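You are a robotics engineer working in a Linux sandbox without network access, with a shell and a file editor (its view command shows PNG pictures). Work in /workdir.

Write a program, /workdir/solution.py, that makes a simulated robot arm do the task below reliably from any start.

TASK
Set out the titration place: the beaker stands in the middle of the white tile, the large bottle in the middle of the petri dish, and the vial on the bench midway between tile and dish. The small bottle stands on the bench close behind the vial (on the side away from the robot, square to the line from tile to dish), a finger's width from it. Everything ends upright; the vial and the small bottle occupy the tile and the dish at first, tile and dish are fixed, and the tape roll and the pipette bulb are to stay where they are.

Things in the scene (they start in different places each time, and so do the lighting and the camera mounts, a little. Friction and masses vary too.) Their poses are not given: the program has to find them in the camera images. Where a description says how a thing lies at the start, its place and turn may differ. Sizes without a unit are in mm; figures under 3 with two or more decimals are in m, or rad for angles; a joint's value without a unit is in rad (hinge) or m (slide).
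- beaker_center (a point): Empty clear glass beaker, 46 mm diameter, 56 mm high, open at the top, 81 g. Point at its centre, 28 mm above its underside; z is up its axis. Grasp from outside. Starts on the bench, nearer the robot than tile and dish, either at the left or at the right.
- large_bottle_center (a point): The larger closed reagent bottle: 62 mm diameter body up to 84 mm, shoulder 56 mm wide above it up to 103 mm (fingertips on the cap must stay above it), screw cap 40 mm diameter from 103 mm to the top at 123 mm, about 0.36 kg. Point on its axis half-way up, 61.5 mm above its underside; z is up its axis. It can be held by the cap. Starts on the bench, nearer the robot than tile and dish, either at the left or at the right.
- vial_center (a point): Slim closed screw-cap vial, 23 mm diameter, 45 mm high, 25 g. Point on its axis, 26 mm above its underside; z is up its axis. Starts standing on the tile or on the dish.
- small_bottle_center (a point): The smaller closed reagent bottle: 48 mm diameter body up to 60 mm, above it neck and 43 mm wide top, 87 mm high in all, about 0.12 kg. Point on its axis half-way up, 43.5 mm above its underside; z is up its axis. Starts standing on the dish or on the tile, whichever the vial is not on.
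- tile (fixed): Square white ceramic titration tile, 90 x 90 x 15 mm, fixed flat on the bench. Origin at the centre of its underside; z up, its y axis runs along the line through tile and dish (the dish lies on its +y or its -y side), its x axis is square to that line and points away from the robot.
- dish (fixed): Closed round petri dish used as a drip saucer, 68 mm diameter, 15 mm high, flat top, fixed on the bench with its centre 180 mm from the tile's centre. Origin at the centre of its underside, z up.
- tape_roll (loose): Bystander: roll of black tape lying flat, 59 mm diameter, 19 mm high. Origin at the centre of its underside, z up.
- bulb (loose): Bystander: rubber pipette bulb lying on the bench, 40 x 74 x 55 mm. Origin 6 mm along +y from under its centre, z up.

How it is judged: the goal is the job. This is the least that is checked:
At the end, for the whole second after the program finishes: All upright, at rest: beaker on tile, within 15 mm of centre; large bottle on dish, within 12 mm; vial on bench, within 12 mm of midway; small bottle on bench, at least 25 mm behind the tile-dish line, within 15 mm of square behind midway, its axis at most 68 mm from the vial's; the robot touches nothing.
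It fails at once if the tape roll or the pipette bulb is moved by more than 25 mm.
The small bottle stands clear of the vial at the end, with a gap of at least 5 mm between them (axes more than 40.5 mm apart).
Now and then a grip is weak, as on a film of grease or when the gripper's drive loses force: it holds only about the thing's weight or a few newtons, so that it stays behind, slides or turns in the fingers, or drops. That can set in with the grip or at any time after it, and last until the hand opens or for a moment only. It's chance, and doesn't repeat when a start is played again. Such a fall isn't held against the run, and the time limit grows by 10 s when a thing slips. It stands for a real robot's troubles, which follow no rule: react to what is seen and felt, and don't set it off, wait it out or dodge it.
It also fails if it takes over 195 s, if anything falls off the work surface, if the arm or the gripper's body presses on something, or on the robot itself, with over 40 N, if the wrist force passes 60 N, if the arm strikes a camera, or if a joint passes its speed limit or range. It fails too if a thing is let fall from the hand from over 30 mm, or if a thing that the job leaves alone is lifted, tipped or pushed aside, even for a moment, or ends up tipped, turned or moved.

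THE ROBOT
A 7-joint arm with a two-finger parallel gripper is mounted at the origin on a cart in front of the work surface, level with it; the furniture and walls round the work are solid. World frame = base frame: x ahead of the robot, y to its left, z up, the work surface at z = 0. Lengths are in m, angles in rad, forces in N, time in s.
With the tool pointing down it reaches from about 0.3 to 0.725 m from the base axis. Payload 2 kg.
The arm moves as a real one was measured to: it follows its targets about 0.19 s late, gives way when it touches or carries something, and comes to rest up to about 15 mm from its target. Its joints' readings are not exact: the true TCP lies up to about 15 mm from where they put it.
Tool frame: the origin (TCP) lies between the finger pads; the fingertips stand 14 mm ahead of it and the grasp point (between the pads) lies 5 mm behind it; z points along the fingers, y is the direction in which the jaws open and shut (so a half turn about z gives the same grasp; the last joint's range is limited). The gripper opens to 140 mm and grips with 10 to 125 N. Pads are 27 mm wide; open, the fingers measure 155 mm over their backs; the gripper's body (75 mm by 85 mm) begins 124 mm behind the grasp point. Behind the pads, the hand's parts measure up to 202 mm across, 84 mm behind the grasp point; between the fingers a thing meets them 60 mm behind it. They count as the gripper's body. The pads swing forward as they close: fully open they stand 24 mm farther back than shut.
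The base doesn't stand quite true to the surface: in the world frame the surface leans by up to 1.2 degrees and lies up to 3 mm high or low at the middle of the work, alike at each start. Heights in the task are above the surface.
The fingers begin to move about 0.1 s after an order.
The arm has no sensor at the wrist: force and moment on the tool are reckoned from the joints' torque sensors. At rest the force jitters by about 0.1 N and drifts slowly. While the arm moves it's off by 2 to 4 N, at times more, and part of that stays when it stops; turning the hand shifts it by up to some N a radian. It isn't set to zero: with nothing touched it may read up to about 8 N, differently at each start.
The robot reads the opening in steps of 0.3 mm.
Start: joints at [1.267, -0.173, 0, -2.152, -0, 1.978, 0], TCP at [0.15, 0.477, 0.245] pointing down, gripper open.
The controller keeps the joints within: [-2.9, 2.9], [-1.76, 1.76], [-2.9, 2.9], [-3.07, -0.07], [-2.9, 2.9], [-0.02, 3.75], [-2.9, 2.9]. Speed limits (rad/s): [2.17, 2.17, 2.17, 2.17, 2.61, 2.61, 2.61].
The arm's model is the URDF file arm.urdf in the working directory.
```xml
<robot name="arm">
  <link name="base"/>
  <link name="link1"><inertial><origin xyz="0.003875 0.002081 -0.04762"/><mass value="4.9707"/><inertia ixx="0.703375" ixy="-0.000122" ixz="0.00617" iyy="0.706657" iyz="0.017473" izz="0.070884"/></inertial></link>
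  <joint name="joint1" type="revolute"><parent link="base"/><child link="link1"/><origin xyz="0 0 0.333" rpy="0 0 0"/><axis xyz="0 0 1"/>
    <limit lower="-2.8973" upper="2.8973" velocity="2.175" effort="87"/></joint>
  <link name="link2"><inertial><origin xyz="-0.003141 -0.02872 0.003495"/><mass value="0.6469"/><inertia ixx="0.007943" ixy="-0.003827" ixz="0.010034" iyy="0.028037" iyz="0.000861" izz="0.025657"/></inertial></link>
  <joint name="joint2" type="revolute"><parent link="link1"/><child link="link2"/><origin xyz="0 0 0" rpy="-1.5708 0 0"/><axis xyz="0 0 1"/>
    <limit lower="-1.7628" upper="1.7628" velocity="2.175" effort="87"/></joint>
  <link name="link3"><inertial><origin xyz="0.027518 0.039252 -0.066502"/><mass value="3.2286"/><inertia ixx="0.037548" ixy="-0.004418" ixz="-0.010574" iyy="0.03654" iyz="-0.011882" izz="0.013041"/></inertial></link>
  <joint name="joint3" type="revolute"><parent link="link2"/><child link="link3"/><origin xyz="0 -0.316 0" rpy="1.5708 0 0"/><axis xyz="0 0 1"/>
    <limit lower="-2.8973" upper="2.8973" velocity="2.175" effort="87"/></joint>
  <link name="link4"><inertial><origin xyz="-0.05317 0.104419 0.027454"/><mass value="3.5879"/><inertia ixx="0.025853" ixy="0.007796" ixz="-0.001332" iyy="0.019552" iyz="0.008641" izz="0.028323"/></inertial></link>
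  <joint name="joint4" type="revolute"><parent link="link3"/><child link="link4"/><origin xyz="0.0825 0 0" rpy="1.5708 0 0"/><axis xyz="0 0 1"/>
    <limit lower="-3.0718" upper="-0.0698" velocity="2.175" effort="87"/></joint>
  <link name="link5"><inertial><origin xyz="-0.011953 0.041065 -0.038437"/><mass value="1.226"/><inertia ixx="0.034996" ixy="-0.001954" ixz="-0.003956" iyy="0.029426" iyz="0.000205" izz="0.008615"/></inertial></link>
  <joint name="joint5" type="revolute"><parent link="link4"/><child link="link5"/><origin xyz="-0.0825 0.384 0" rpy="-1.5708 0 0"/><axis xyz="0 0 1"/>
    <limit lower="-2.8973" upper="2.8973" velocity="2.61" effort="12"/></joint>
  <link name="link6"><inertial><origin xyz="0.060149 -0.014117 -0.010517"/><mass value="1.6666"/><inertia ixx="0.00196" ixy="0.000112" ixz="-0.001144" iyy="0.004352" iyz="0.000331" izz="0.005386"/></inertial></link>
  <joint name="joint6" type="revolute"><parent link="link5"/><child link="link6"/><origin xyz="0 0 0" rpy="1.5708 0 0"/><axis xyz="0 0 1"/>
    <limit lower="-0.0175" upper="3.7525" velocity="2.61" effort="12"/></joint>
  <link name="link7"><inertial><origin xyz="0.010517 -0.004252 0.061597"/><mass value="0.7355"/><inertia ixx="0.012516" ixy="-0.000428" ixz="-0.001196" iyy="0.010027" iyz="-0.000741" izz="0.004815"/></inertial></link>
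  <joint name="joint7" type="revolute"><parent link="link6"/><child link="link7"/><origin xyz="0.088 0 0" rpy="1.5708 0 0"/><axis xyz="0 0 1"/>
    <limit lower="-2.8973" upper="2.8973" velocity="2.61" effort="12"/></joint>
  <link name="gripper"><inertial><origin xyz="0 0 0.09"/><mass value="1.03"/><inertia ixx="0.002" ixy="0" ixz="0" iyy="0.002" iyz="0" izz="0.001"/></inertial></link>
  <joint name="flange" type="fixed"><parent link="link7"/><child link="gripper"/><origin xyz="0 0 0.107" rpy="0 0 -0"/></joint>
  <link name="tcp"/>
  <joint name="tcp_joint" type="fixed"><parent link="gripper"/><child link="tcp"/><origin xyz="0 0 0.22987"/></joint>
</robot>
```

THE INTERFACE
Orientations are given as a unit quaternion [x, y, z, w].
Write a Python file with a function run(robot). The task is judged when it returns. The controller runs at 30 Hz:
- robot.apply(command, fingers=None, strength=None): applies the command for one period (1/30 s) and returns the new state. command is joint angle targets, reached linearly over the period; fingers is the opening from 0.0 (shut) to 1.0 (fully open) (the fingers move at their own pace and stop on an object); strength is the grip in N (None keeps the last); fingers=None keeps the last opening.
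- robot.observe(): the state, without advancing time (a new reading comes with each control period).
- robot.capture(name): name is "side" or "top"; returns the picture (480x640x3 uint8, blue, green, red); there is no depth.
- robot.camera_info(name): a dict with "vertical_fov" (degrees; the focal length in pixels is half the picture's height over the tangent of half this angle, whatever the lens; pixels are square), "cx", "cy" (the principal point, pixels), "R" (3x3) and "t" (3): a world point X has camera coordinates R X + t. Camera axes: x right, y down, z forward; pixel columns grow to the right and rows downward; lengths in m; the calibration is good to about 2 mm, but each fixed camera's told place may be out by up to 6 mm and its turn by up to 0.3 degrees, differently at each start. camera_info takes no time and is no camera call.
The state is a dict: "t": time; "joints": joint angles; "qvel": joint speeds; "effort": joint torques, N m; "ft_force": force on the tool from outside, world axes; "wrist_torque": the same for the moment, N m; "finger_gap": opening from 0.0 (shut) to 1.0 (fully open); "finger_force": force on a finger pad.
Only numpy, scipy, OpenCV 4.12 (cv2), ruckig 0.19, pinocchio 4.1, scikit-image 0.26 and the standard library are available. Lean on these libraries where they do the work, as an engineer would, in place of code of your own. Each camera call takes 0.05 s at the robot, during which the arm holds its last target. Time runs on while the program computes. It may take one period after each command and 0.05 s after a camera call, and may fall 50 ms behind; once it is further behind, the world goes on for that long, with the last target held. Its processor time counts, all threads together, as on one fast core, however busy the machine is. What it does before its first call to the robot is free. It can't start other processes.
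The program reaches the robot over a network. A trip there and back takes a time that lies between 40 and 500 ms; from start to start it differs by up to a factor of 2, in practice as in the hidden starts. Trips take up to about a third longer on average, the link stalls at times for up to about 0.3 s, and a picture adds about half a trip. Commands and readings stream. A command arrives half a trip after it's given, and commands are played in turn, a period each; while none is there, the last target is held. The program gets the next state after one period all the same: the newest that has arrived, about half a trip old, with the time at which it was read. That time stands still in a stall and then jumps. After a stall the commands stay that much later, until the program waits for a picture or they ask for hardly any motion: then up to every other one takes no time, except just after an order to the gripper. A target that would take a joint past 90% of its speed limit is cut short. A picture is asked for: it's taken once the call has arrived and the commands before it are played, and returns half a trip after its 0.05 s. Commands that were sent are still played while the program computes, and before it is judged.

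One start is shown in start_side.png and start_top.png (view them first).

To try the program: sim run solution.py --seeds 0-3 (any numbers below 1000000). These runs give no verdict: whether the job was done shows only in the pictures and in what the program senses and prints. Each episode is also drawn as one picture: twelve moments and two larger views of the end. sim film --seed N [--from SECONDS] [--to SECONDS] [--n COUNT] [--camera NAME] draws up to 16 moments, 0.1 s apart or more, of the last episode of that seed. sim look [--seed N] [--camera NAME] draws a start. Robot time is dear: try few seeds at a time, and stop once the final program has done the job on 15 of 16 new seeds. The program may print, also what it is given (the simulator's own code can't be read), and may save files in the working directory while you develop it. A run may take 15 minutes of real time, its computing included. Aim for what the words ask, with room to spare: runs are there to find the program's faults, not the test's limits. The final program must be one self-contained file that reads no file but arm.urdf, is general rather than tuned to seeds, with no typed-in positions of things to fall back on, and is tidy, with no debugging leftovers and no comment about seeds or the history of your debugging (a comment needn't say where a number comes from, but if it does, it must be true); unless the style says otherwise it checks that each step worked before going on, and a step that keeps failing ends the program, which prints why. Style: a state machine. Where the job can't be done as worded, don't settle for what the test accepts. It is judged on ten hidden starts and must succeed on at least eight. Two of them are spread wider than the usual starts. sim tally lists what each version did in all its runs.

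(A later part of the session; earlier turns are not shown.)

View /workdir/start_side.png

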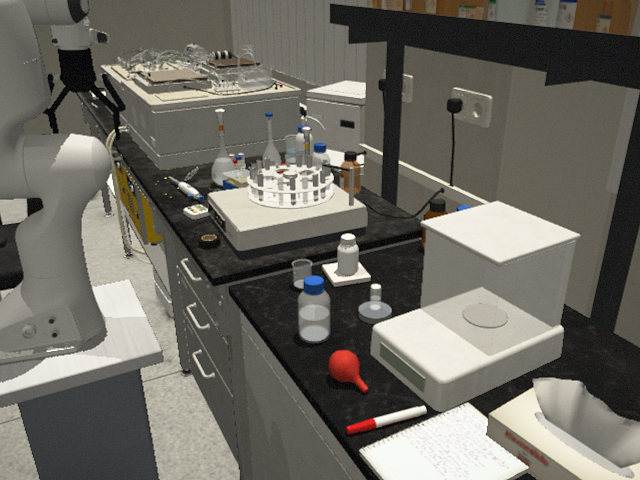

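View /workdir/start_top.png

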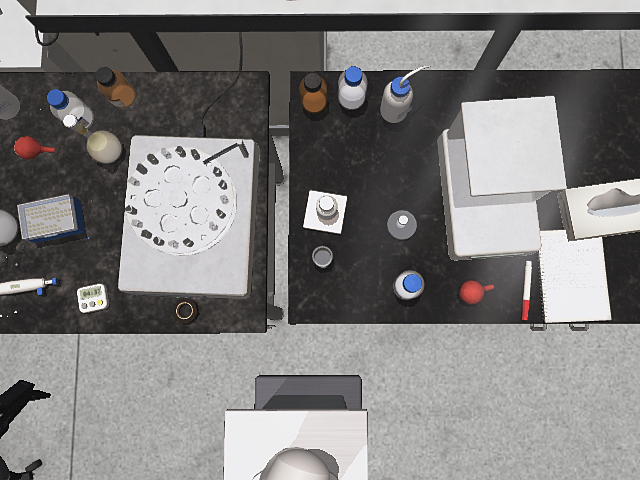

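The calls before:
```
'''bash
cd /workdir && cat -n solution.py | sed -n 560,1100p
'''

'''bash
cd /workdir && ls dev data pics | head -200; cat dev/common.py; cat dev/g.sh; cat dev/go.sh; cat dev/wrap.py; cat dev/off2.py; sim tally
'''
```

```text
   560	
   561	
   562	def outward(point, tilt):
   563	    """The lean with which the fingers point away from the base."""
   564	    return -tilt * heading(bearing(np.asarray(point)))
   565	
   566	
   567	def tool_rotation(point, yaw, lean):
   568	    """Pointing down with the x axis at yaw, then leant; beyond its reach, leant outward too."""
   569	    rise = point[2] + WRIST_TO_TIP - SHOULDER_HEIGHT
   570	    reach = np.sqrt(WRIST_REACH ** 2 - rise ** 2) + WRIST_OFFSET
   571	    lean = lean + outward(point, max(0, norm(point[:2]) - reach) / WRIST_TO_TIP)
   572	    return pin.exp3(np.array([-lean[1], lean[0], 0])) @ pin.rpy.rpyToMatrix(np.pi, 0, yaw)
   573	
   574	
   575	def time_law(duration, ramp):
   576	    """A jerk-limited run from 0 to 1, one value a period, that cruises at 1 / duration."""
   577	    request, trajectory = ruckig.InputParameter(1), ruckig.Trajectory(1)
   578	    request.target_position = [1.0]
   579	    request.max_velocity = [1 / duration]
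   580	    request.max_acceleration = [1 / duration / ramp]
   581	    request.max_jerk = [4 / duration / ramp ** 2]
   582	    ruckig.Ruckig(1).calculate(request, trajectory)
   583	    times = np.arange(PERIOD, trajectory.duration + PERIOD, PERIOD)
   584	    return [trajectory.at_time(min(t, trajectory.duration))[0][0] for t in times]
   585	
   586	
   587	class Arm:
   588	    """Moves the fingertips in straight lines and simple curves."""
   589	
   590	    MOVING_JOINTS = [0, 1, 3, 4, 5, 6]
   591	    # Friction stops each joint (row) short of its target by this much, according to the
   592	    # direction in which each joint (column) last moved.
   593	    STICTION = 1e-3 * np.array([[2.5, 0, 0, 0, 0, 0, 0],
   594	                                [0, 9.5, 0, 7.5, 0, 0, 0],
   595	                                [0, 0, 0, 0, 0, 0, 0],
   596	                                [0, 10, 0, 12, 0, -7, 0],
   597	                                [0, 0, 0, 0, 12, 0, 0],
   598	                                [0, 1.5, 0, -8, 0, 13, 0],
   599	                                [0, 0, 0, 0, 0, 0, 14]])
   600	    DROOP = 1e-3 * np.array([0, -4.5, 0, 1, 0, -2, 0])
   601	
   602	    def __init__(self, robot):
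   603	        here = os.path.dirname(os.path.abspath(globals().get("__file__", "solution.py")))
   604	        urdf = "arm.urdf" if os.path.exists("arm.urdf") else os.path.join(here, "arm.urdf")
   605	        self.model = pin.buildModelFromUrdf(urdf)
   606	        self.data = self.model.createData()
   607	        self.frame = self.model.getFrameId("tcp")
   608	        self.robot = robot
   609	        self.joint_offsets, self.bench_z = np.zeros(7), 0.0
   610	        self.state = robot.observe()
   611	        self.target = np.array(self.state["joints"])
   612	        self.point, rotation = self.forward(self.target)
   613	        self.yaw, self.lean = bearing(rotation[:, 0]), UPRIGHT
   614	        self.command = self.target.copy()
   615	        self.directions = np.zeros(7)
   616	        self.push = np.zeros(7)     # added to the joints' targets to overcome friction
   617	        self.trim = np.zeros(3)     # added to the target to make up for the error that is left
   618	        self.opening, self.strength = STROKE, 20
   619	        self.trip = 0.5             # the network's time there and back
   620	        self.held = None            # the name of the thing in the hand
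   621	        self.slips = 0
   622	
   623	    def forward(self, joints):
   624	        """The fingertips' place and rotation for some joint readings."""
   625	        pin.framesForwardKinematics(self.model, self.data, joints + self.joint_offsets)
   626	        tcp = self.data.oMf[self.frame]
   627	        tip = tcp.translation + TIP_AHEAD * tcp.rotation[:, 2] - [0, 0, self.bench_z]
   628	        return tip, tcp.rotation.copy()
   629	
   630	    def inverse(self, point, rotation):
   631	        joints = self.target.copy()
   632	        for _ in range(20):
   633	            tip, turned = self.forward(joints)
   634	            error = np.append(point - tip, pin.log3(rotation @ turned.T))
   635	            if norm(error) < 1e-4:
   636	                break
   637	            J = pin.computeFrameJacobian(self.model, self.data, joints, self.frame,
   638	                                         pin.LOCAL_WORLD_ALIGNED)[:, self.MOVING_JOINTS]
   639	            joints[self.MOVING_JOINTS] += J.T @ np.linalg.solve(J @ J.T + 1e-4 * np.eye(6), error)
   640	        margin = np.minimum(joints - self.model.lowerPositionLimit,
   641	                            self.model.upperPositionLimit - joints)
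   642	        if norm(error) > 2e-3 or margin.min() < 0.03:
   643	            raise GiveUp(f"{np.round(point, 3)} is out of the arm's reach")
   644	        return joints
   645	
   646	    @property
   647	    def tip(self):
   648	        return self.forward(self.state["joints"])[0]
   649	
   650	    @property
   651	    def gap(self):
   652	        return STROKE * self.state["finger_gap"]
   653	
   654	    def grip_is_weak(self):
   655	        return self.state["finger_force"] < 0.4 * self.strength
   656	
   657	    def step(self):
   658	        """Command the present pose, in several periods if a joint would be too fast in one."""
   659	        target = self.inverse(self.point + self.trim,
   660	                              tool_rotation(self.point, self.yaw, self.lean))
   661	        self.directions = np.clip(self.directions + (target - self.target) / 0.005, -1, 1)
   662	        self.target = target
   663	        self.push += np.clip(self.STICTION @ self.directions + self.DROOP - self.push, -0.01, 0.01)
   664	        command = target + self.push
   665	        haste = np.abs(command - self.command) / (0.75 * self.model.velocityLimit * PERIOD)
   666	        for self.command in np.linspace(self.command, command, int(haste.max()) + 2)[1:]:
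   667	            self.state = self.robot.apply(self.command, self.opening / STROKE, self.strength)
   668	        if self.held and self.gap < EMPTY_GAP:
   669	            name, self.held = self.held, None
   670	            self.slips += 1
   671	            raise StepFailed(f"the {name} slipped out of the fingers")
   672	
   673	    def wait(self, seconds):
   674	        for _ in range(round(seconds / PERIOD)):
   675	            self.step()
   676	
   677	    def rest(self):
   678	        """Wait until the commands have been played and the arm is seen to stand still."""
   679	        self.wait(self.trip + 0.2)
   680	        still = 0
   681	        for _ in range(90):
   682	            before = self.state["t"]
   683	            self.step()
   684	            if self.state["t"] > before:
   685	                still = still + 1 if np.abs(self.state["qvel"]).max() < 0.015 else 0
   686	            if still >= 3:
   687	                return
   688	
   689	    def move(self, point, yaw=None, lean=None, speed=0.4, bend=None, until=None):
   690	        """Move to a point; returns True if until() ended the move early."""
   691	        start, point = self.point, np.array(point, float)
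   692	        angles = np.append(self.yaw, self.lean)
   693	        turn = np.append(self.yaw if yaw is None else yaw,
   694	                         self.lean if lean is None else lean) - angles
   695	        bend = (start + point) / 2 if bend is None else bend
   696	        length = 2 * max(norm(bend - start), norm(point - bend))
   697	        duration = max(length / speed, abs(turn[0]) / 1.2, norm(turn[1:]) / 0.8, 0.1)
   698	        for u in time_law(duration, 0.15 + 0.6 * speed):
   699	            self.point = bezier(start, bend, point, u)
   700	            self.yaw, self.lean = angles[0] + u * turn[0], angles[1:] + u * turn[1:]
   701	            if self.held is None and speed > 0.3:
   702	                self.trim = 0.9 * self.trim
   703	            self.step()
   704	            if until and until():
   705	                return True
   706	        return False
   707	
   708	    def move_z(self, z, speed, until=None):
   709	        return self.move(at_height(self.point[:2], z), speed=speed, until=until)
   710	
   711	    def lower(self, z):
   712	        """Go down gently and come to rest; returns whether something holds the hand up."""
   713	        free = self.state["ft_force"][2]
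   714	        self.move_z(z, 0.04, lambda: self.state["ft_force"][2] > free + 9)
   715	        self.rest()
   716	        return self.tip[2] > self.point[2] + 0.005
   717	
   718	    def align(self, tolerance, tolerance_z):
   719	        """Trim the target until the arm, which sticks short of it, stands where it should."""
   720	        limits = np.array([tolerance, tolerance, tolerance_z])
   721	        for attempt in range(6):
   722	            self.rest()
   723	            error = self.point - self.tip
   724	            off = np.abs(error) > limits
   725	            if not off.any() or attempt == 5:
   726	                break
   727	            nudge = np.clip(0.85 * error * off, -0.012, 0.012)
   728	            for _ in range(6):
   729	                self.trim = self.trim + nudge / 6
   730	                self.step()
   731	        if (np.abs(error) > limits + 0.003).any():
   732	            raise StepFailed(f"the hand stays {1000 * norm(error):.0f} mm off its target")
   733	
   734	    def set_jaws(self, opening, speed=0.08):
   735	        steps = max(1, round(abs(opening - self.opening) / speed / PERIOD))
   736	        for self.opening in np.linspace(self.opening, opening, steps + 1)[1:]:
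   737	            self.step()
   738	
   739	    def await_jaws(self, done):
   740	        """Wait for a finger reading that satisfies done(); returns whether one came."""
   741	        for _ in range(round((self.trip + 1.5) / PERIOD)):
   742	            self.step()
   743	            if done():
   744	                return True
   745	        return False
   746	
   747	    def capture(self, name):
   748	        picture = self.robot.capture(name)
   749	        self.state = self.robot.observe()
   750	        return picture
   751	
   752	
   753	def calibrate(arm, cameras, sightings, landmarks):
   754	    """Fit joint offsets, camera errors and the bench's height to what the cameras saw.
   755	
   756	    Updates the arm and returns corrected cameras, both with the bench at z = 0.
   757	    """
   758	    # The unknowns' likely sizes: seven joints, each camera's turn and shift, the bench.
   759	    spread = np.array([0.006] * 4 + [0.011] * 3 + 2 * ([0.002] * 3 + [0.003] * 3) + [0.003])
   760	
   761	    def adopt(x):
   762	        x = x * spread
   763	        arm.joint_offsets, arm.bench_z = x[:7], x[19]
   764	        return {name: cameras[name].corrected(x[k:k + 3], x[k + 3:k + 6] - [0, 0, x[19]])
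   765	                for name, k in (("top", 7), ("side", 13))}
   766	
   767	    def misses(x):
   768	        fitted = adopt(x)
   769	        tips = [fitted[name].project(arm.forward(joints)[0]) - pixel
   770	                for name, joints, pixel in sightings]
   771	        caps = [fitted["side"].project(fitted["top"].unproject(from_top, z)) - from_side
   772	                for z, from_top, from_side in landmarks]
   773	        return np.array(tips + caps).reshape(-1, 2)
   774	
   775	    sightings, landmarks = list(sightings), list(landmarks)
   776	    while landmarks and {name for name, _, _ in sightings} == set(cameras):
   777	        noise = np.array([0.4] * len(sightings) + [0.7] * len(landmarks))[:, None]
   778	        x = least_squares(lambda x: np.append(misses(x) / noise, x), np.zeros(20), method="lm").x
   779	        miss = norm(misses(x))
   780	        if miss.max() < 1.8:
   781	            return adopt(x)
   782	        worst = miss.argmax()
   783	        if worst < len(sightings):
   784	            del sightings[worst]
   785	        else:
   786	            del landmarks[worst - len(sightings)]
   787	    adopt(np.zeros(20))
   788	    raise StepFailed("the cameras' sightings are too few or do not agree")
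   789	
   790	
   791	# --------------------------------------------------------------------------------- state machine
   792	
   793	@dataclass
   794	class Grip:
   795	    xy: np.ndarray
   796	    hang: float             # from the fingertips down to the thing's underside
   797	    depth: float            # from the thing's top down to the fingertips
   798	    width: float
   799	    yaw: float
   800	    lean: np.ndarray
   801	    then: Callable          # the state that follows the grasp
   802	
   803	
   804	class Job:
   805	    """Each state is a method that does one step, checks it, and returns the next state."""
   806	
   807	    MAX_TRIES = 7
   808	    MOVE_TIME = 19.0            # to move one thing
   809	
   810	    def __init__(self, robot):
   811	        self.arm = Arm(robot)
   812	        self.scene = Scene()
   813	        self.cameras = {name: Camera(robot.camera_info(name)) for name in ("top", "side")}
   814	        self.pictures = {}
   815	        self.calibrated = False
   816	        self.setbacks = 0           # failed steps since the last good look
   817	        self.thing = self.grip = None
   818	        self.in_hand = 0.0          # the held thing's offset along the pads
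   819	        self.route = None           # where the held thing is to go
   820	        self.left_at = None         # where the arm reckons it has put the thing down
   821	
   822	    def run(self):
   823	        state = self.survey
   824	        while state:
   825	            try:
   826	                state = state()
   827	            except StepFailed as failure:
   828	                self.say(f"{state.__name__}: {failure}")
   829	                self.setbacks += 1
   830	                if self.setbacks >= self.MAX_TRIES:
   831	                    raise GiveUp(f"steps keep failing, last: {failure}") from None
   832	                state = self.recover
   833	
   834	    def say(self, text):
   835	        print(f"[{self.arm.state['t']:5.1f} s] {text}")
   836	
   837	    def survey(self):
   838	        self.pictures["top"] = self.arm.capture("top")
   839	        before = self.arm.state["t"]
   840	        self.pictures["side"] = self.arm.capture("side")
   841	        self.arm.trip = np.clip((self.arm.state["t"] - before) / 1.5, 0.1, 0.6)
   842	        self.scene.survey(self.cameras["top"], self.pictures["top"])
   843	        return self.show_hand
   844	
   845	    def show_hand(self):
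   846	        arm, cameras = self.arm, self.cameras
   847	        landmarks = self.scene.landmarks(cameras["top"], cameras["side"], self.pictures["side"])
   848	        arm.opening, sightings = 0.0, []
   849	        for point, yaw, tilt, names in SHOW_POSES:
   850	            arm.move(point, yaw, outward(point, tilt))
   851	            arm.rest()
   852	            for name in names:
   853	                picture = arm.capture(name)
   854	                joints = np.array(arm.state["joints"])
   855	                pixel = find_fingertips(cameras[name], picture, *arm.forward(joints))
   856	                if pixel is not None:
   857	                    sightings.append((name, joints, pixel))
   858	        fitted = calibrate(arm, cameras, sightings, landmarks)
   859	        arm.point = arm.forward(arm.target)[0]
   860	        self.scene.survey(fitted["top"], self.pictures["top"])
   861	        self.cameras, self.calibrated = fitted, True
   862	        self.say(f"calibrated on {len(sightings)} sightings of the fingertips")
   863	        return self.choose
   864	
   865	    def choose(self):
   866	        scene, arm = self.scene, self.arm
   867	        if scene.vial.in_place:
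   868	            scene.set_small_goal(scene.vial.xy)
   869	        waiting = [thing for thing in scene.things if not thing.in_place]
   870	        if not waiting:
   871	            self.say("done: everything stands in its place")
   872	            return None
   873	        names = ", ".join(thing.name for thing in waiting)
   874	        if arm.state["t"] + self.MOVE_TIME > TIME_LIMIT + SLIP_ALLOWANCE * arm.slips:
   875	            raise GiveUp(f"no time is left, and still out of place: {names}")
   876	        for thing in sorted(waiting, key=lambda thing: thing.axis is None):
   877	            if thing.tries < self.MAX_TRIES:
   878	                plan = self.plan_move if thing.axis is None else self.plan_righting
   879	                try:
   880	                    self.grip = plan(thing)
   881	                except NoRoom as reason:
   882	                    self.say(reason)
   883	                    continue
   884	                self.thing = thing
   885	                thing.tries += 1
   886	                return self.approach
   887	        raise GiveUp(f"tried too often or no room, and still out of place: {names}")
   888	
   889	    def plan_move(self, thing):
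   890	        scene = self.scene
   891	        if not scene.goal_is_free(thing):
   892	            raise NoRoom(f"the place of the {thing.name} is taken")
   893	        yaw = scene.best_yaw(thing, thing.xy, scene.best_yaw(thing, thing.goal, self.arm.yaw))
   894	        return Grip(thing.xy, thing.height - thing.grip_depth, thing.grip_depth, thing.grip_width,
   895	                    yaw, UPRIGHT, self.lift)
   896	
   897	    def plan_righting(self, thing):
   898	        scene, width = self.scene, 2 * thing.radius
   899	        if scene.can_right(thing):
   900	            self.say(f"standing the fallen {thing.name} up")
   901	            hang = max(thing.radius - 0.008, 0.013)
   902	            toward_top = heading(thing.axis)
   903	            yaw = bearing(thing.xy) + wrapped(thing.axis - bearing(thing.xy))
   904	            return Grip(thing.xy - (thing.radius - hang) * toward_top, hang, width - hang, width,
   905	                        yaw, RIGHTING_LEAN * toward_top, self.stand_up)
   906	        hang = max(thing.radius - 0.012, 0.004)
   907	        xy, yaw, span, *self.route = scene.plan_turn(thing, scene.support(thing.xy) + hang)
   908	        self.say(f"laying the fallen {thing.name} where it can be stood up")
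   909	        return Grip(xy, hang, width - hang, span, yaw, UPRIGHT, self.turn_round)
   910	
   911	    def approach(self):
   912	        arm, grip = self.arm, self.grip
   913	        z = self.scene.support(grip.xy) + grip.hang
   914	        arm.opening = grip.width + JAW_PLAY
   915	        arm.move(at_height(grip.xy, TRAVEL_HEIGHT), grip.yaw, grip.lean)
   916	        arm.wait(0.3)
   917	        arm.move_z(z + grip.depth + 0.022, 0.15)
   918	        arm.align(0.004, 0.008)
   919	        free = arm.state["ft_force"][2]
   920	        if arm.move_z(z, 0.05, lambda: arm.state["ft_force"][2] > free + 10):
   921	            raise StepFailed(f"the fingers met something beside the {self.thing.name}")
   922	        arm.align(0.0025, 0.002)
   923	        return self.grasp
   924	
   925	    def grasp(self):
   926	        arm, thing, grip = self.arm, self.thing, self.grip
   927	        arm.strength = thing.strength
   928	        arm.set_jaws(grip.width - 0.006)
   929	        arm.opening = 0.0
   930	        arm.await_jaws(lambda: arm.state["finger_force"] > 0.6 * thing.strength)
   931	        arm.wait(0.2)
   932	        if not 0.7 * grip.width < arm.gap < max(grip.width, 2 * thing.radius) + 0.008:
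   933	            raise StepFailed(f"the jaws shut to {1000 * arm.gap:.0f} mm, not on the {thing.name}")
   934	        arm.held = thing.name
   935	        if arm.grip_is_weak():
   936	            raise StepFailed(f"the grip on the {thing.name} is weak")
   937	        self.in_hand = (grip.xy - arm.tip[:2]) @ heading(arm.yaw)
   938	        arm.trim = arm.trim + [0, 0, SAG_PER_KG * thing.mass]
   939	        return grip.then
   940	
   941	    def raise_load(self, z, speed):
   942	        arm = self.arm
   943	        arm.move_z(z, speed, arm.grip_is_weak)
   944	        arm.rest()
   945	        if arm.grip_is_weak():
   946	            raise StepFailed(f"the grip on the {self.thing.name} has gone weak")
   947	
   948	    def lift(self):
   949	        arm, scene, thing = self.arm, self.scene, self.thing
   950	        yaw = scene.best_yaw(thing, thing.goal, arm.yaw)
   951	        end = thing.goal + thing.aim - self.in_hand * heading(yaw)
   952	        z, bend = scene.carry_route(thing, arm.point[:2], end, (arm.yaw, yaw))
   953	        self.route = at_height(bend, z), at_height(end, z), yaw
   954	        self.raise_load(z, 0.06)
   955	        return self.carry
   956	
   957	    def carry(self):
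   958	        bend, end, yaw = self.route
   959	        self.arm.move(end, yaw, speed=0.14, bend=bend)
   960	        self.arm.align(0.003, 0.02)
   961	        return self.set_down
   962	
   963	    def turn_round(self):
   964	        arm, (xy, yaw) = self.arm, self.route
   965	        self.raise_load(TRAVEL_HEIGHT, 0.12)
   966	        arm.move(at_height(xy, TRAVEL_HEIGHT), yaw, speed=0.2)
   967	        arm.wait(0.3)
   968	        arm.move_z(self.grip.hang + 0.03, 0.12)
   969	        return self.set_down
   970	
   971	    def stand_up(self):
   972	        """Half a turn about the hand's axis, which leans by 45 degrees, rights the thing."""
   973	        arm, thing, grip = self.arm, self.thing, self.grip
   974	        standing = thing.waist - (thing.radius - grip.hang)
   975	        self.raise_load(self.scene.support(grip.xy) + standing + 0.025, 0.06)
   976	        arm.move(arm.point, arm.yaw - np.pi, speed=0.2)
   977	        grip.hang = standing
   978	        arm.rest()
   979	        return self.set_down
   980	
   981	    def set_down(self):
   982	        arm, thing = self.arm, self.thing
   983	        landing = self.scene.support(arm.point[:2]) + self.grip.hang
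   984	        if arm.point[2] > landing + 0.012 and not arm.lower(landing + 0.01):
   985	            if norm((arm.point - arm.tip)[:2]) > 0.003:
   986	                arm.align(0.0025, 0.02)
   987	        arm.point, arm.trim = arm.point + [0, 0, arm.trim[2]], arm.trim * [1, 1, 0]
   988	        for _ in range(3):
   989	            if arm.lower(landing - 0.004) or arm.tip[2] < landing + 0.002:
   990	                if arm.tip[2] < landing + 0.027:
   991	                    return self.release
   992	        raise GiveUp(f"the {thing.name} cannot be set down")
   993	
   994	    def release(self):
   995	        arm, grip = self.arm, self.grip
   996	        if grip.then == self.lift:
   997	            self.left_at = arm.tip[:2] + self.in_hand * heading(arm.yaw)
   998	        arm.held, arm.opening = None, arm.gap
   999	        arm.set_jaws(grip.width + JAW_PLAY)
  1000	        if not arm.await_jaws(lambda: arm.gap > grip.width + JAW_PLAY / 2):
  1001	            raise StepFailed("the jaws do not open")
  1002	        return self.withdraw
  1003	
  1004	    def recover(self):
  1005	        """Get the hand empty, without letting anything fall, ready for a fresh look."""
  1006	        arm = self.arm
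  1007	        if arm.held:
  1008	            return self.set_down
  1009	        if self.grip and arm.gap > EMPTY_GAP:
  1010	            arm.set_jaws(self.grip.width + JAW_PLAY, 0.25)
  1011	            arm.rest()
  1012	        return self.withdraw
  1013	
  1014	    def withdraw(self):
  1015	        arm = self.arm
  1016	        if arm.point[2] < TRAVEL_HEIGHT:
  1017	            arm.move_z(TRAVEL_HEIGHT, 0.2)
  1018	        arm.move(LOOK_OUT, np.clip(arm.yaw, YAWS[0], YAWS[-1]), UPRIGHT)
  1019	        arm.wait(0.2)
  1020	        return self.inspect if self.calibrated else self.survey
  1021	
  1022	    def inspect(self):
  1023	        scene, camera = self.scene, self.cameras["top"]
  1024	        images = channels(self.arm.capture("top"))
  1025	        self.thing.xy = None
  1026	        for thing in scene.things:
  1027	            if thing.xy is not None:
  1028	                if scene.locate(camera, images, thing, around(thing.xy, 0.012, 0.0015)) < SURE / 2:
  1029	                    thing.xy = None
  1030	        for thing in scene.things:
  1031	            if thing.xy is None:
  1032	                margin = scene.locate(camera, images, thing, lattice(*BENCH, 0.002))
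  1033	                if margin < SURE:
  1034	                    scene.locate_lying(camera, images["light"], thing, margin)
  1035	            if thing.xy is None:
  1036	                raise StepFailed(f"the {thing.name} is nowhere to be seen")
  1037	        self.say("from their places: " + ", ".join(
  1038	            f"{thing.name} {1000 * norm(thing.xy - thing.goal):.1f} mm"
  1039	            + ("" if thing.axis is None else " (fallen)") for thing in scene.things))
  1040	        if self.left_at is not None and norm(self.left_at - self.thing.xy) < 0.015:
  1041	            self.thing.aim = self.left_at - self.thing.xy
  1042	        self.setbacks, self.left_at = 0, None
  1043	        return self.choose
  1044	
  1045	
  1046	def run(robot):
  1047	    job = Job(robot)
  1048	    try:
  1049	        job.run()
  1050	    except GiveUp as reason:
  1051	        job.say(f"giving up: {reason}")
```

```text
data:
exp1.pkl
exp2.pkl
r0.pkl
r1.pkl
r10.pkl
r1005.pkl
r11.pkl
r12.pkl
r13.pkl
r14.pkl
r15.pkl
r16.pkl
r2.pkl
r20.pkl
r21.pkl
r3.pkl
r4.pkl
r41.pkl
r5.pkl
r6.pkl
r7.pkl
r8.pkl
r9.pkl
s00.pkl
s01.pkl
s02.pkl
s03.pkl
s04.pkl
s05.pkl
s06.pkl
s07.pkl
s08.pkl
s09.pkl
s10.pkl
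s11.pkl
s12.pkl
s13.pkl
s14.pkl
s15.pkl
s16.pkl
s17.pkl
s18.pkl
s19.pkl
s20.pkl
s21.pkl
s22.pkl
s23.pkl
s24.pkl
s25.pkl
s26.pkl
s27.pkl
s28.pkl
s29.pkl
s30.pkl
s31.pkl
s32.pkl
s33.pkl
s34.pkl
s35.pkl
s36.pkl
s37.pkl
s38.pkl
s39.pkl
s40.pkl
s41.pkl
s42.pkl
s43.pkl
s44.pkl
s45.pkl
s46.pkl
s47.pkl
s48.pkl
s49.pkl
s50.pkl
s51.pkl
s52.pkl
s53.pkl
s54.pkl
s55.pkl
s56.pkl
s57.pkl
s58.pkl
s59.pkl

dev:
S0.png
S1.png
T0.png
T1.png
all.log
bk.py
cal.py
cap.log
cap.py
cfg.json
common.py
exp1.py
exp2.py
f.sh
fake.py
fin1.log
fit.py
fr.py
fr2.py
fr3.py
g.sh
go.sh
h.npy
ikt.py
inject.py
kin.py
last.log
ly.py
off.py
off2.py
res.pkl
sc.pkl
sidee.png
sideg.png
tope.png
topg.png
topple.py
tr.py
v1.py
vis.py
w2.py
wrap.py
z.png
z2.png

pics:
film_101_1000.png
film_101_1001.png
film_101_1002.png
film_101_1003.png
film_101_1004.png
film_101_1005.png
film_101_1006.png
film_101_1007.png
film_102_1005.png
film_27_0.png
film_28_0.png
film_30_0.png
film_30_1.png
film_32_0.png
film_32_1.png
film_38_2.png
film_38_3.png
film_38_4.png
film_38_5.png
film_38_6.png
film_38_7.png
film_46_10.png
film_46_11.png
film_46_12.png
film_46_13.png
film_46_14.png
film_46_15.png
film_46_8.png
film_46_9.png
film_48_20.png
film_48_21.png
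film_49_16.png
film_50_17.png
film_51_16.png
film_52_21.png
film_53_5.png
film_90_20.png
film_91_41.png
film_92_20.png
film_93_20.png
look_1.png
look_2.png
look_3.png
part_0_21.png
part_1_16.png
part_2_20.png
import pickle,cv2,numpy as np
def load(i): return pickle.load(open('/workdir/data/s%02d.pkl'%i,'rb'))
def proj(info,X):
    f=240/np.tan(np.radians(info['vertical_fov'])/2); c=np.asarray(X)@info['R'].T+info['t']
    return c[...,:2]/c[...,2:]*f+[info['cx'],info['cy']]
def ray(info,uv):
    f=240/np.tan(np.radians(info['vertical_fov'])/2)
    return -info['R'].T@info['t'], info['R'].T@np.array([(uv[0]-info['cx'])/f,(uv[1]-info['cy'])/f,1])
def back(info,uv,z):
    o,d=ray(info,uv); return o+d*(z-o[2])/d[2]
def tri(i1,u1,i2,u2):
    o1,d1=ray(i1,u1);o2,d2=ray(i2,u2); s=np.linalg.lstsq(np.c_[d1,-d2],o2-o1,rcond=None)[0]
    return o1+s[0]*d1,o2+s[1]*d2
awk '/from their/{last=$0;next} /done|giving/{print last} !/printed:|drawn/{print}' "$@" | sed 's/peaks (.*limit)://'
#!/bin/bash
cd /workdir; sim run ${2:-dev/wrap.py} --seeds $1 > dev/last.log 2>&1; cat dev/last.log >> dev/all.log
python3 - <<'P'
import re,os
t=open('dev/last.log').read()
for blk in re.split(r'(?m)^(?=seed \d+:)',t):
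    a=re.match(r'seed (\d+)',blk);b=re.search(r'KEY (\S+)',blk)
    if a and b: os.replace('data/run_%s.pkl'%b[1],'data/r%s.pkl'%a[1])
P
cat dev/last.log
import pickle, numpy as np
G={'__name__':'sol','__file__':'/workdir/solution.py'}
import types,sys
m=types.ModuleType('sol'); m.__dict__.update(G); sys.modules['sol']=m
exec(compile(open('/workdir/solution.py').read(),'solution.py','exec'),m.__dict__)
class P:
    def __init__(s,r): s.r=r; s.log=[]; s.pics=[]
    def apply(s,q,f=None,st=None):
        x=s.r.apply(q,f,st); s.log.append((np.array(q),f,dict(x))); return x
    def observe(s): return s.r.observe()
    def camera_info(s,n): return s.r.camera_info(n)
    def capture(s,n):
        p=s.r.capture(n); s.pics.append((n,p,dict(s.r.observe()))); return p
def run(robot):
    p=P(robot)
    try: m.run(p)
    finally:
        k='%.6f'%robot.camera_info('top')['t'][0]
        pickle.dump(dict(log=p.log,pics=p.pics,top_info=robot.camera_info('top'),side_info=robot.camera_info('side')),open('/workdir/data/run_%s.pkl'%k,'wb'))
        print('KEY',k)
import sys; sys.path.insert(0,'/workdir')
from common import *
import solution as S
from multiprocessing import Pool
cv2.setNumThreads(1)
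M=[]; l0=S.Scene.locate
def loc(s,*a): m=l0(s,*a); M.append(round(float(m),2)); return m
S.Scene.locate=loc
def one(i):
    d=load(i); top,side=S.Camera(d['top_info']),S.Camera(d['side_info']); M.clear(); sc=S.Scene()
    try: sc.survey(top,d['top'])
    except S.StepFailed as e: return '%d FAIL %s %s'%(i,e,M)
    out='%d %s L%d'%(i,M,len(sc.landmarks(top,side,d['side']))); P=np.array([t.xy for t in sc.things]+[sc.tile,sc.dish]); rng=np.random.default_rng(i); f=d['top'].astype(float)
    for n,im in (('dark',f*.55),('bright',f*1.25),('haze',f*.65+70),('noise',f+rng.normal(0,4,f.shape)),('blur',cv2.GaussianBlur(f,(0,0),.6))):
        s2=S.Scene()
        try:
            s2.survey(top,im.clip(0,255).astype(np.uint8)); e=S.norm(np.array([t.xy for t in s2.things]+[s2.tile,s2.dish])-P)
            if e.max()>.002: out+=' %s:%d=%.0fmm'%(n,e.argmax(),e.max()*1e3)
        except S.StepFailed as e: out+=' %s:%s'%(n,str(e)[4:9])
    for th in sc.things:
        try:
            y=sc.best_yaw(th,th.xy,sc.best_yaw(th,th.goal,0)); y2=sc.best_yaw(th,th.goal,y); z,bend=sc.carry_route(th,th.xy,th.goal,(y,y2)); assert sc.goal_is_free(th)
            u=np.linspace(0,1,41); c=sc.clearance(th,S.bezier(th.xy,bend,th.goal,u[:,None]),y+u*(y2-y),z,th.grip_width,True).min()
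            g=sc.clearance(th,th.xy,np.array(y),sc.support(th.xy)+th.height-th.grip_depth,th.grip_width+.03)
            if c<.015 or g<.015 or z-th.height>.1: out+=' [%s c%d g%d z%d]'%(th.name,min(c,1)*1e3,min(g,1)*1e3,z*1e3)
        except Exception as e: out+=' NOROOM %r'%e
        th.xy=th.goal
    return out
with Pool(4) as p: print(*p.map(one,range(60)),sep='\n')
version 1, dev/cap.py: 2 runs, on seeds 0-1; peak wrist force 0 N, highest fall 0 mm, largest shift of a thing to be left alone 0 mm
version 2, dev/cap.py: 60 runs, on seeds 0-59; peak wrist force 0 N, highest fall 0 mm, largest shift of a thing to be left alone 0 mm
version 3, dev/exp1.py: 1 runs, on seeds 0; peak wrist force 20 N, highest fall 0 mm, largest shift of a thing to be left alone 0 mm
version 4, dev/exp2.py: 1 runs, on seeds 0; peak wrist force 12 N, highest fall 0 mm, largest shift of a thing to be left alone 0 mm
version 5, dev/wrap.py: 18 runs, on seeds 0-15; peak wrist force 12 N, highest fall 0 mm, largest shift of a thing to be left alone 0 mm
version 6, dev/inject.py: 2 runs, on seeds 20-21; peak wrist force 8 N, highest fall 26 mm, largest shift of a thing to be left alone 0 mm
version 7, dev/topple.py: 2 runs, on seeds 16-17; peak wrist force 11 N, highest fall 0 mm, largest shift of a thing to be left alone 0 mm
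version 8, dev/topple.py: 3 runs, on seeds 5,16,21; peak wrist force 10 N, highest fall 858 mm, largest shift of a thing to be left alone 0 mm
version 9, dev/inject.py: 2 runs, on seeds 20,41; peak wrist force 10 N, highest fall 24 mm, largest shift of a thing to be left alone 0 mm
version 10, dev/inject.py: 2 runs, on seeds 20; peak wrist force 8 N, highest fall 20 mm, largest shift of a thing to be left alone 0 mm
version 11, solution.py as it stands: 8 runs, on seeds 1000-1007; peak wrist force 9 N, highest fall 0 mm, largest shift of a thing to be left alone 0 mm
version 12, dev/w2.py: 1 runs, on seeds 1005; peak wrist force 8 N, highest fall 0 mm, largest shift of a thing to be left alone 0 mm
```

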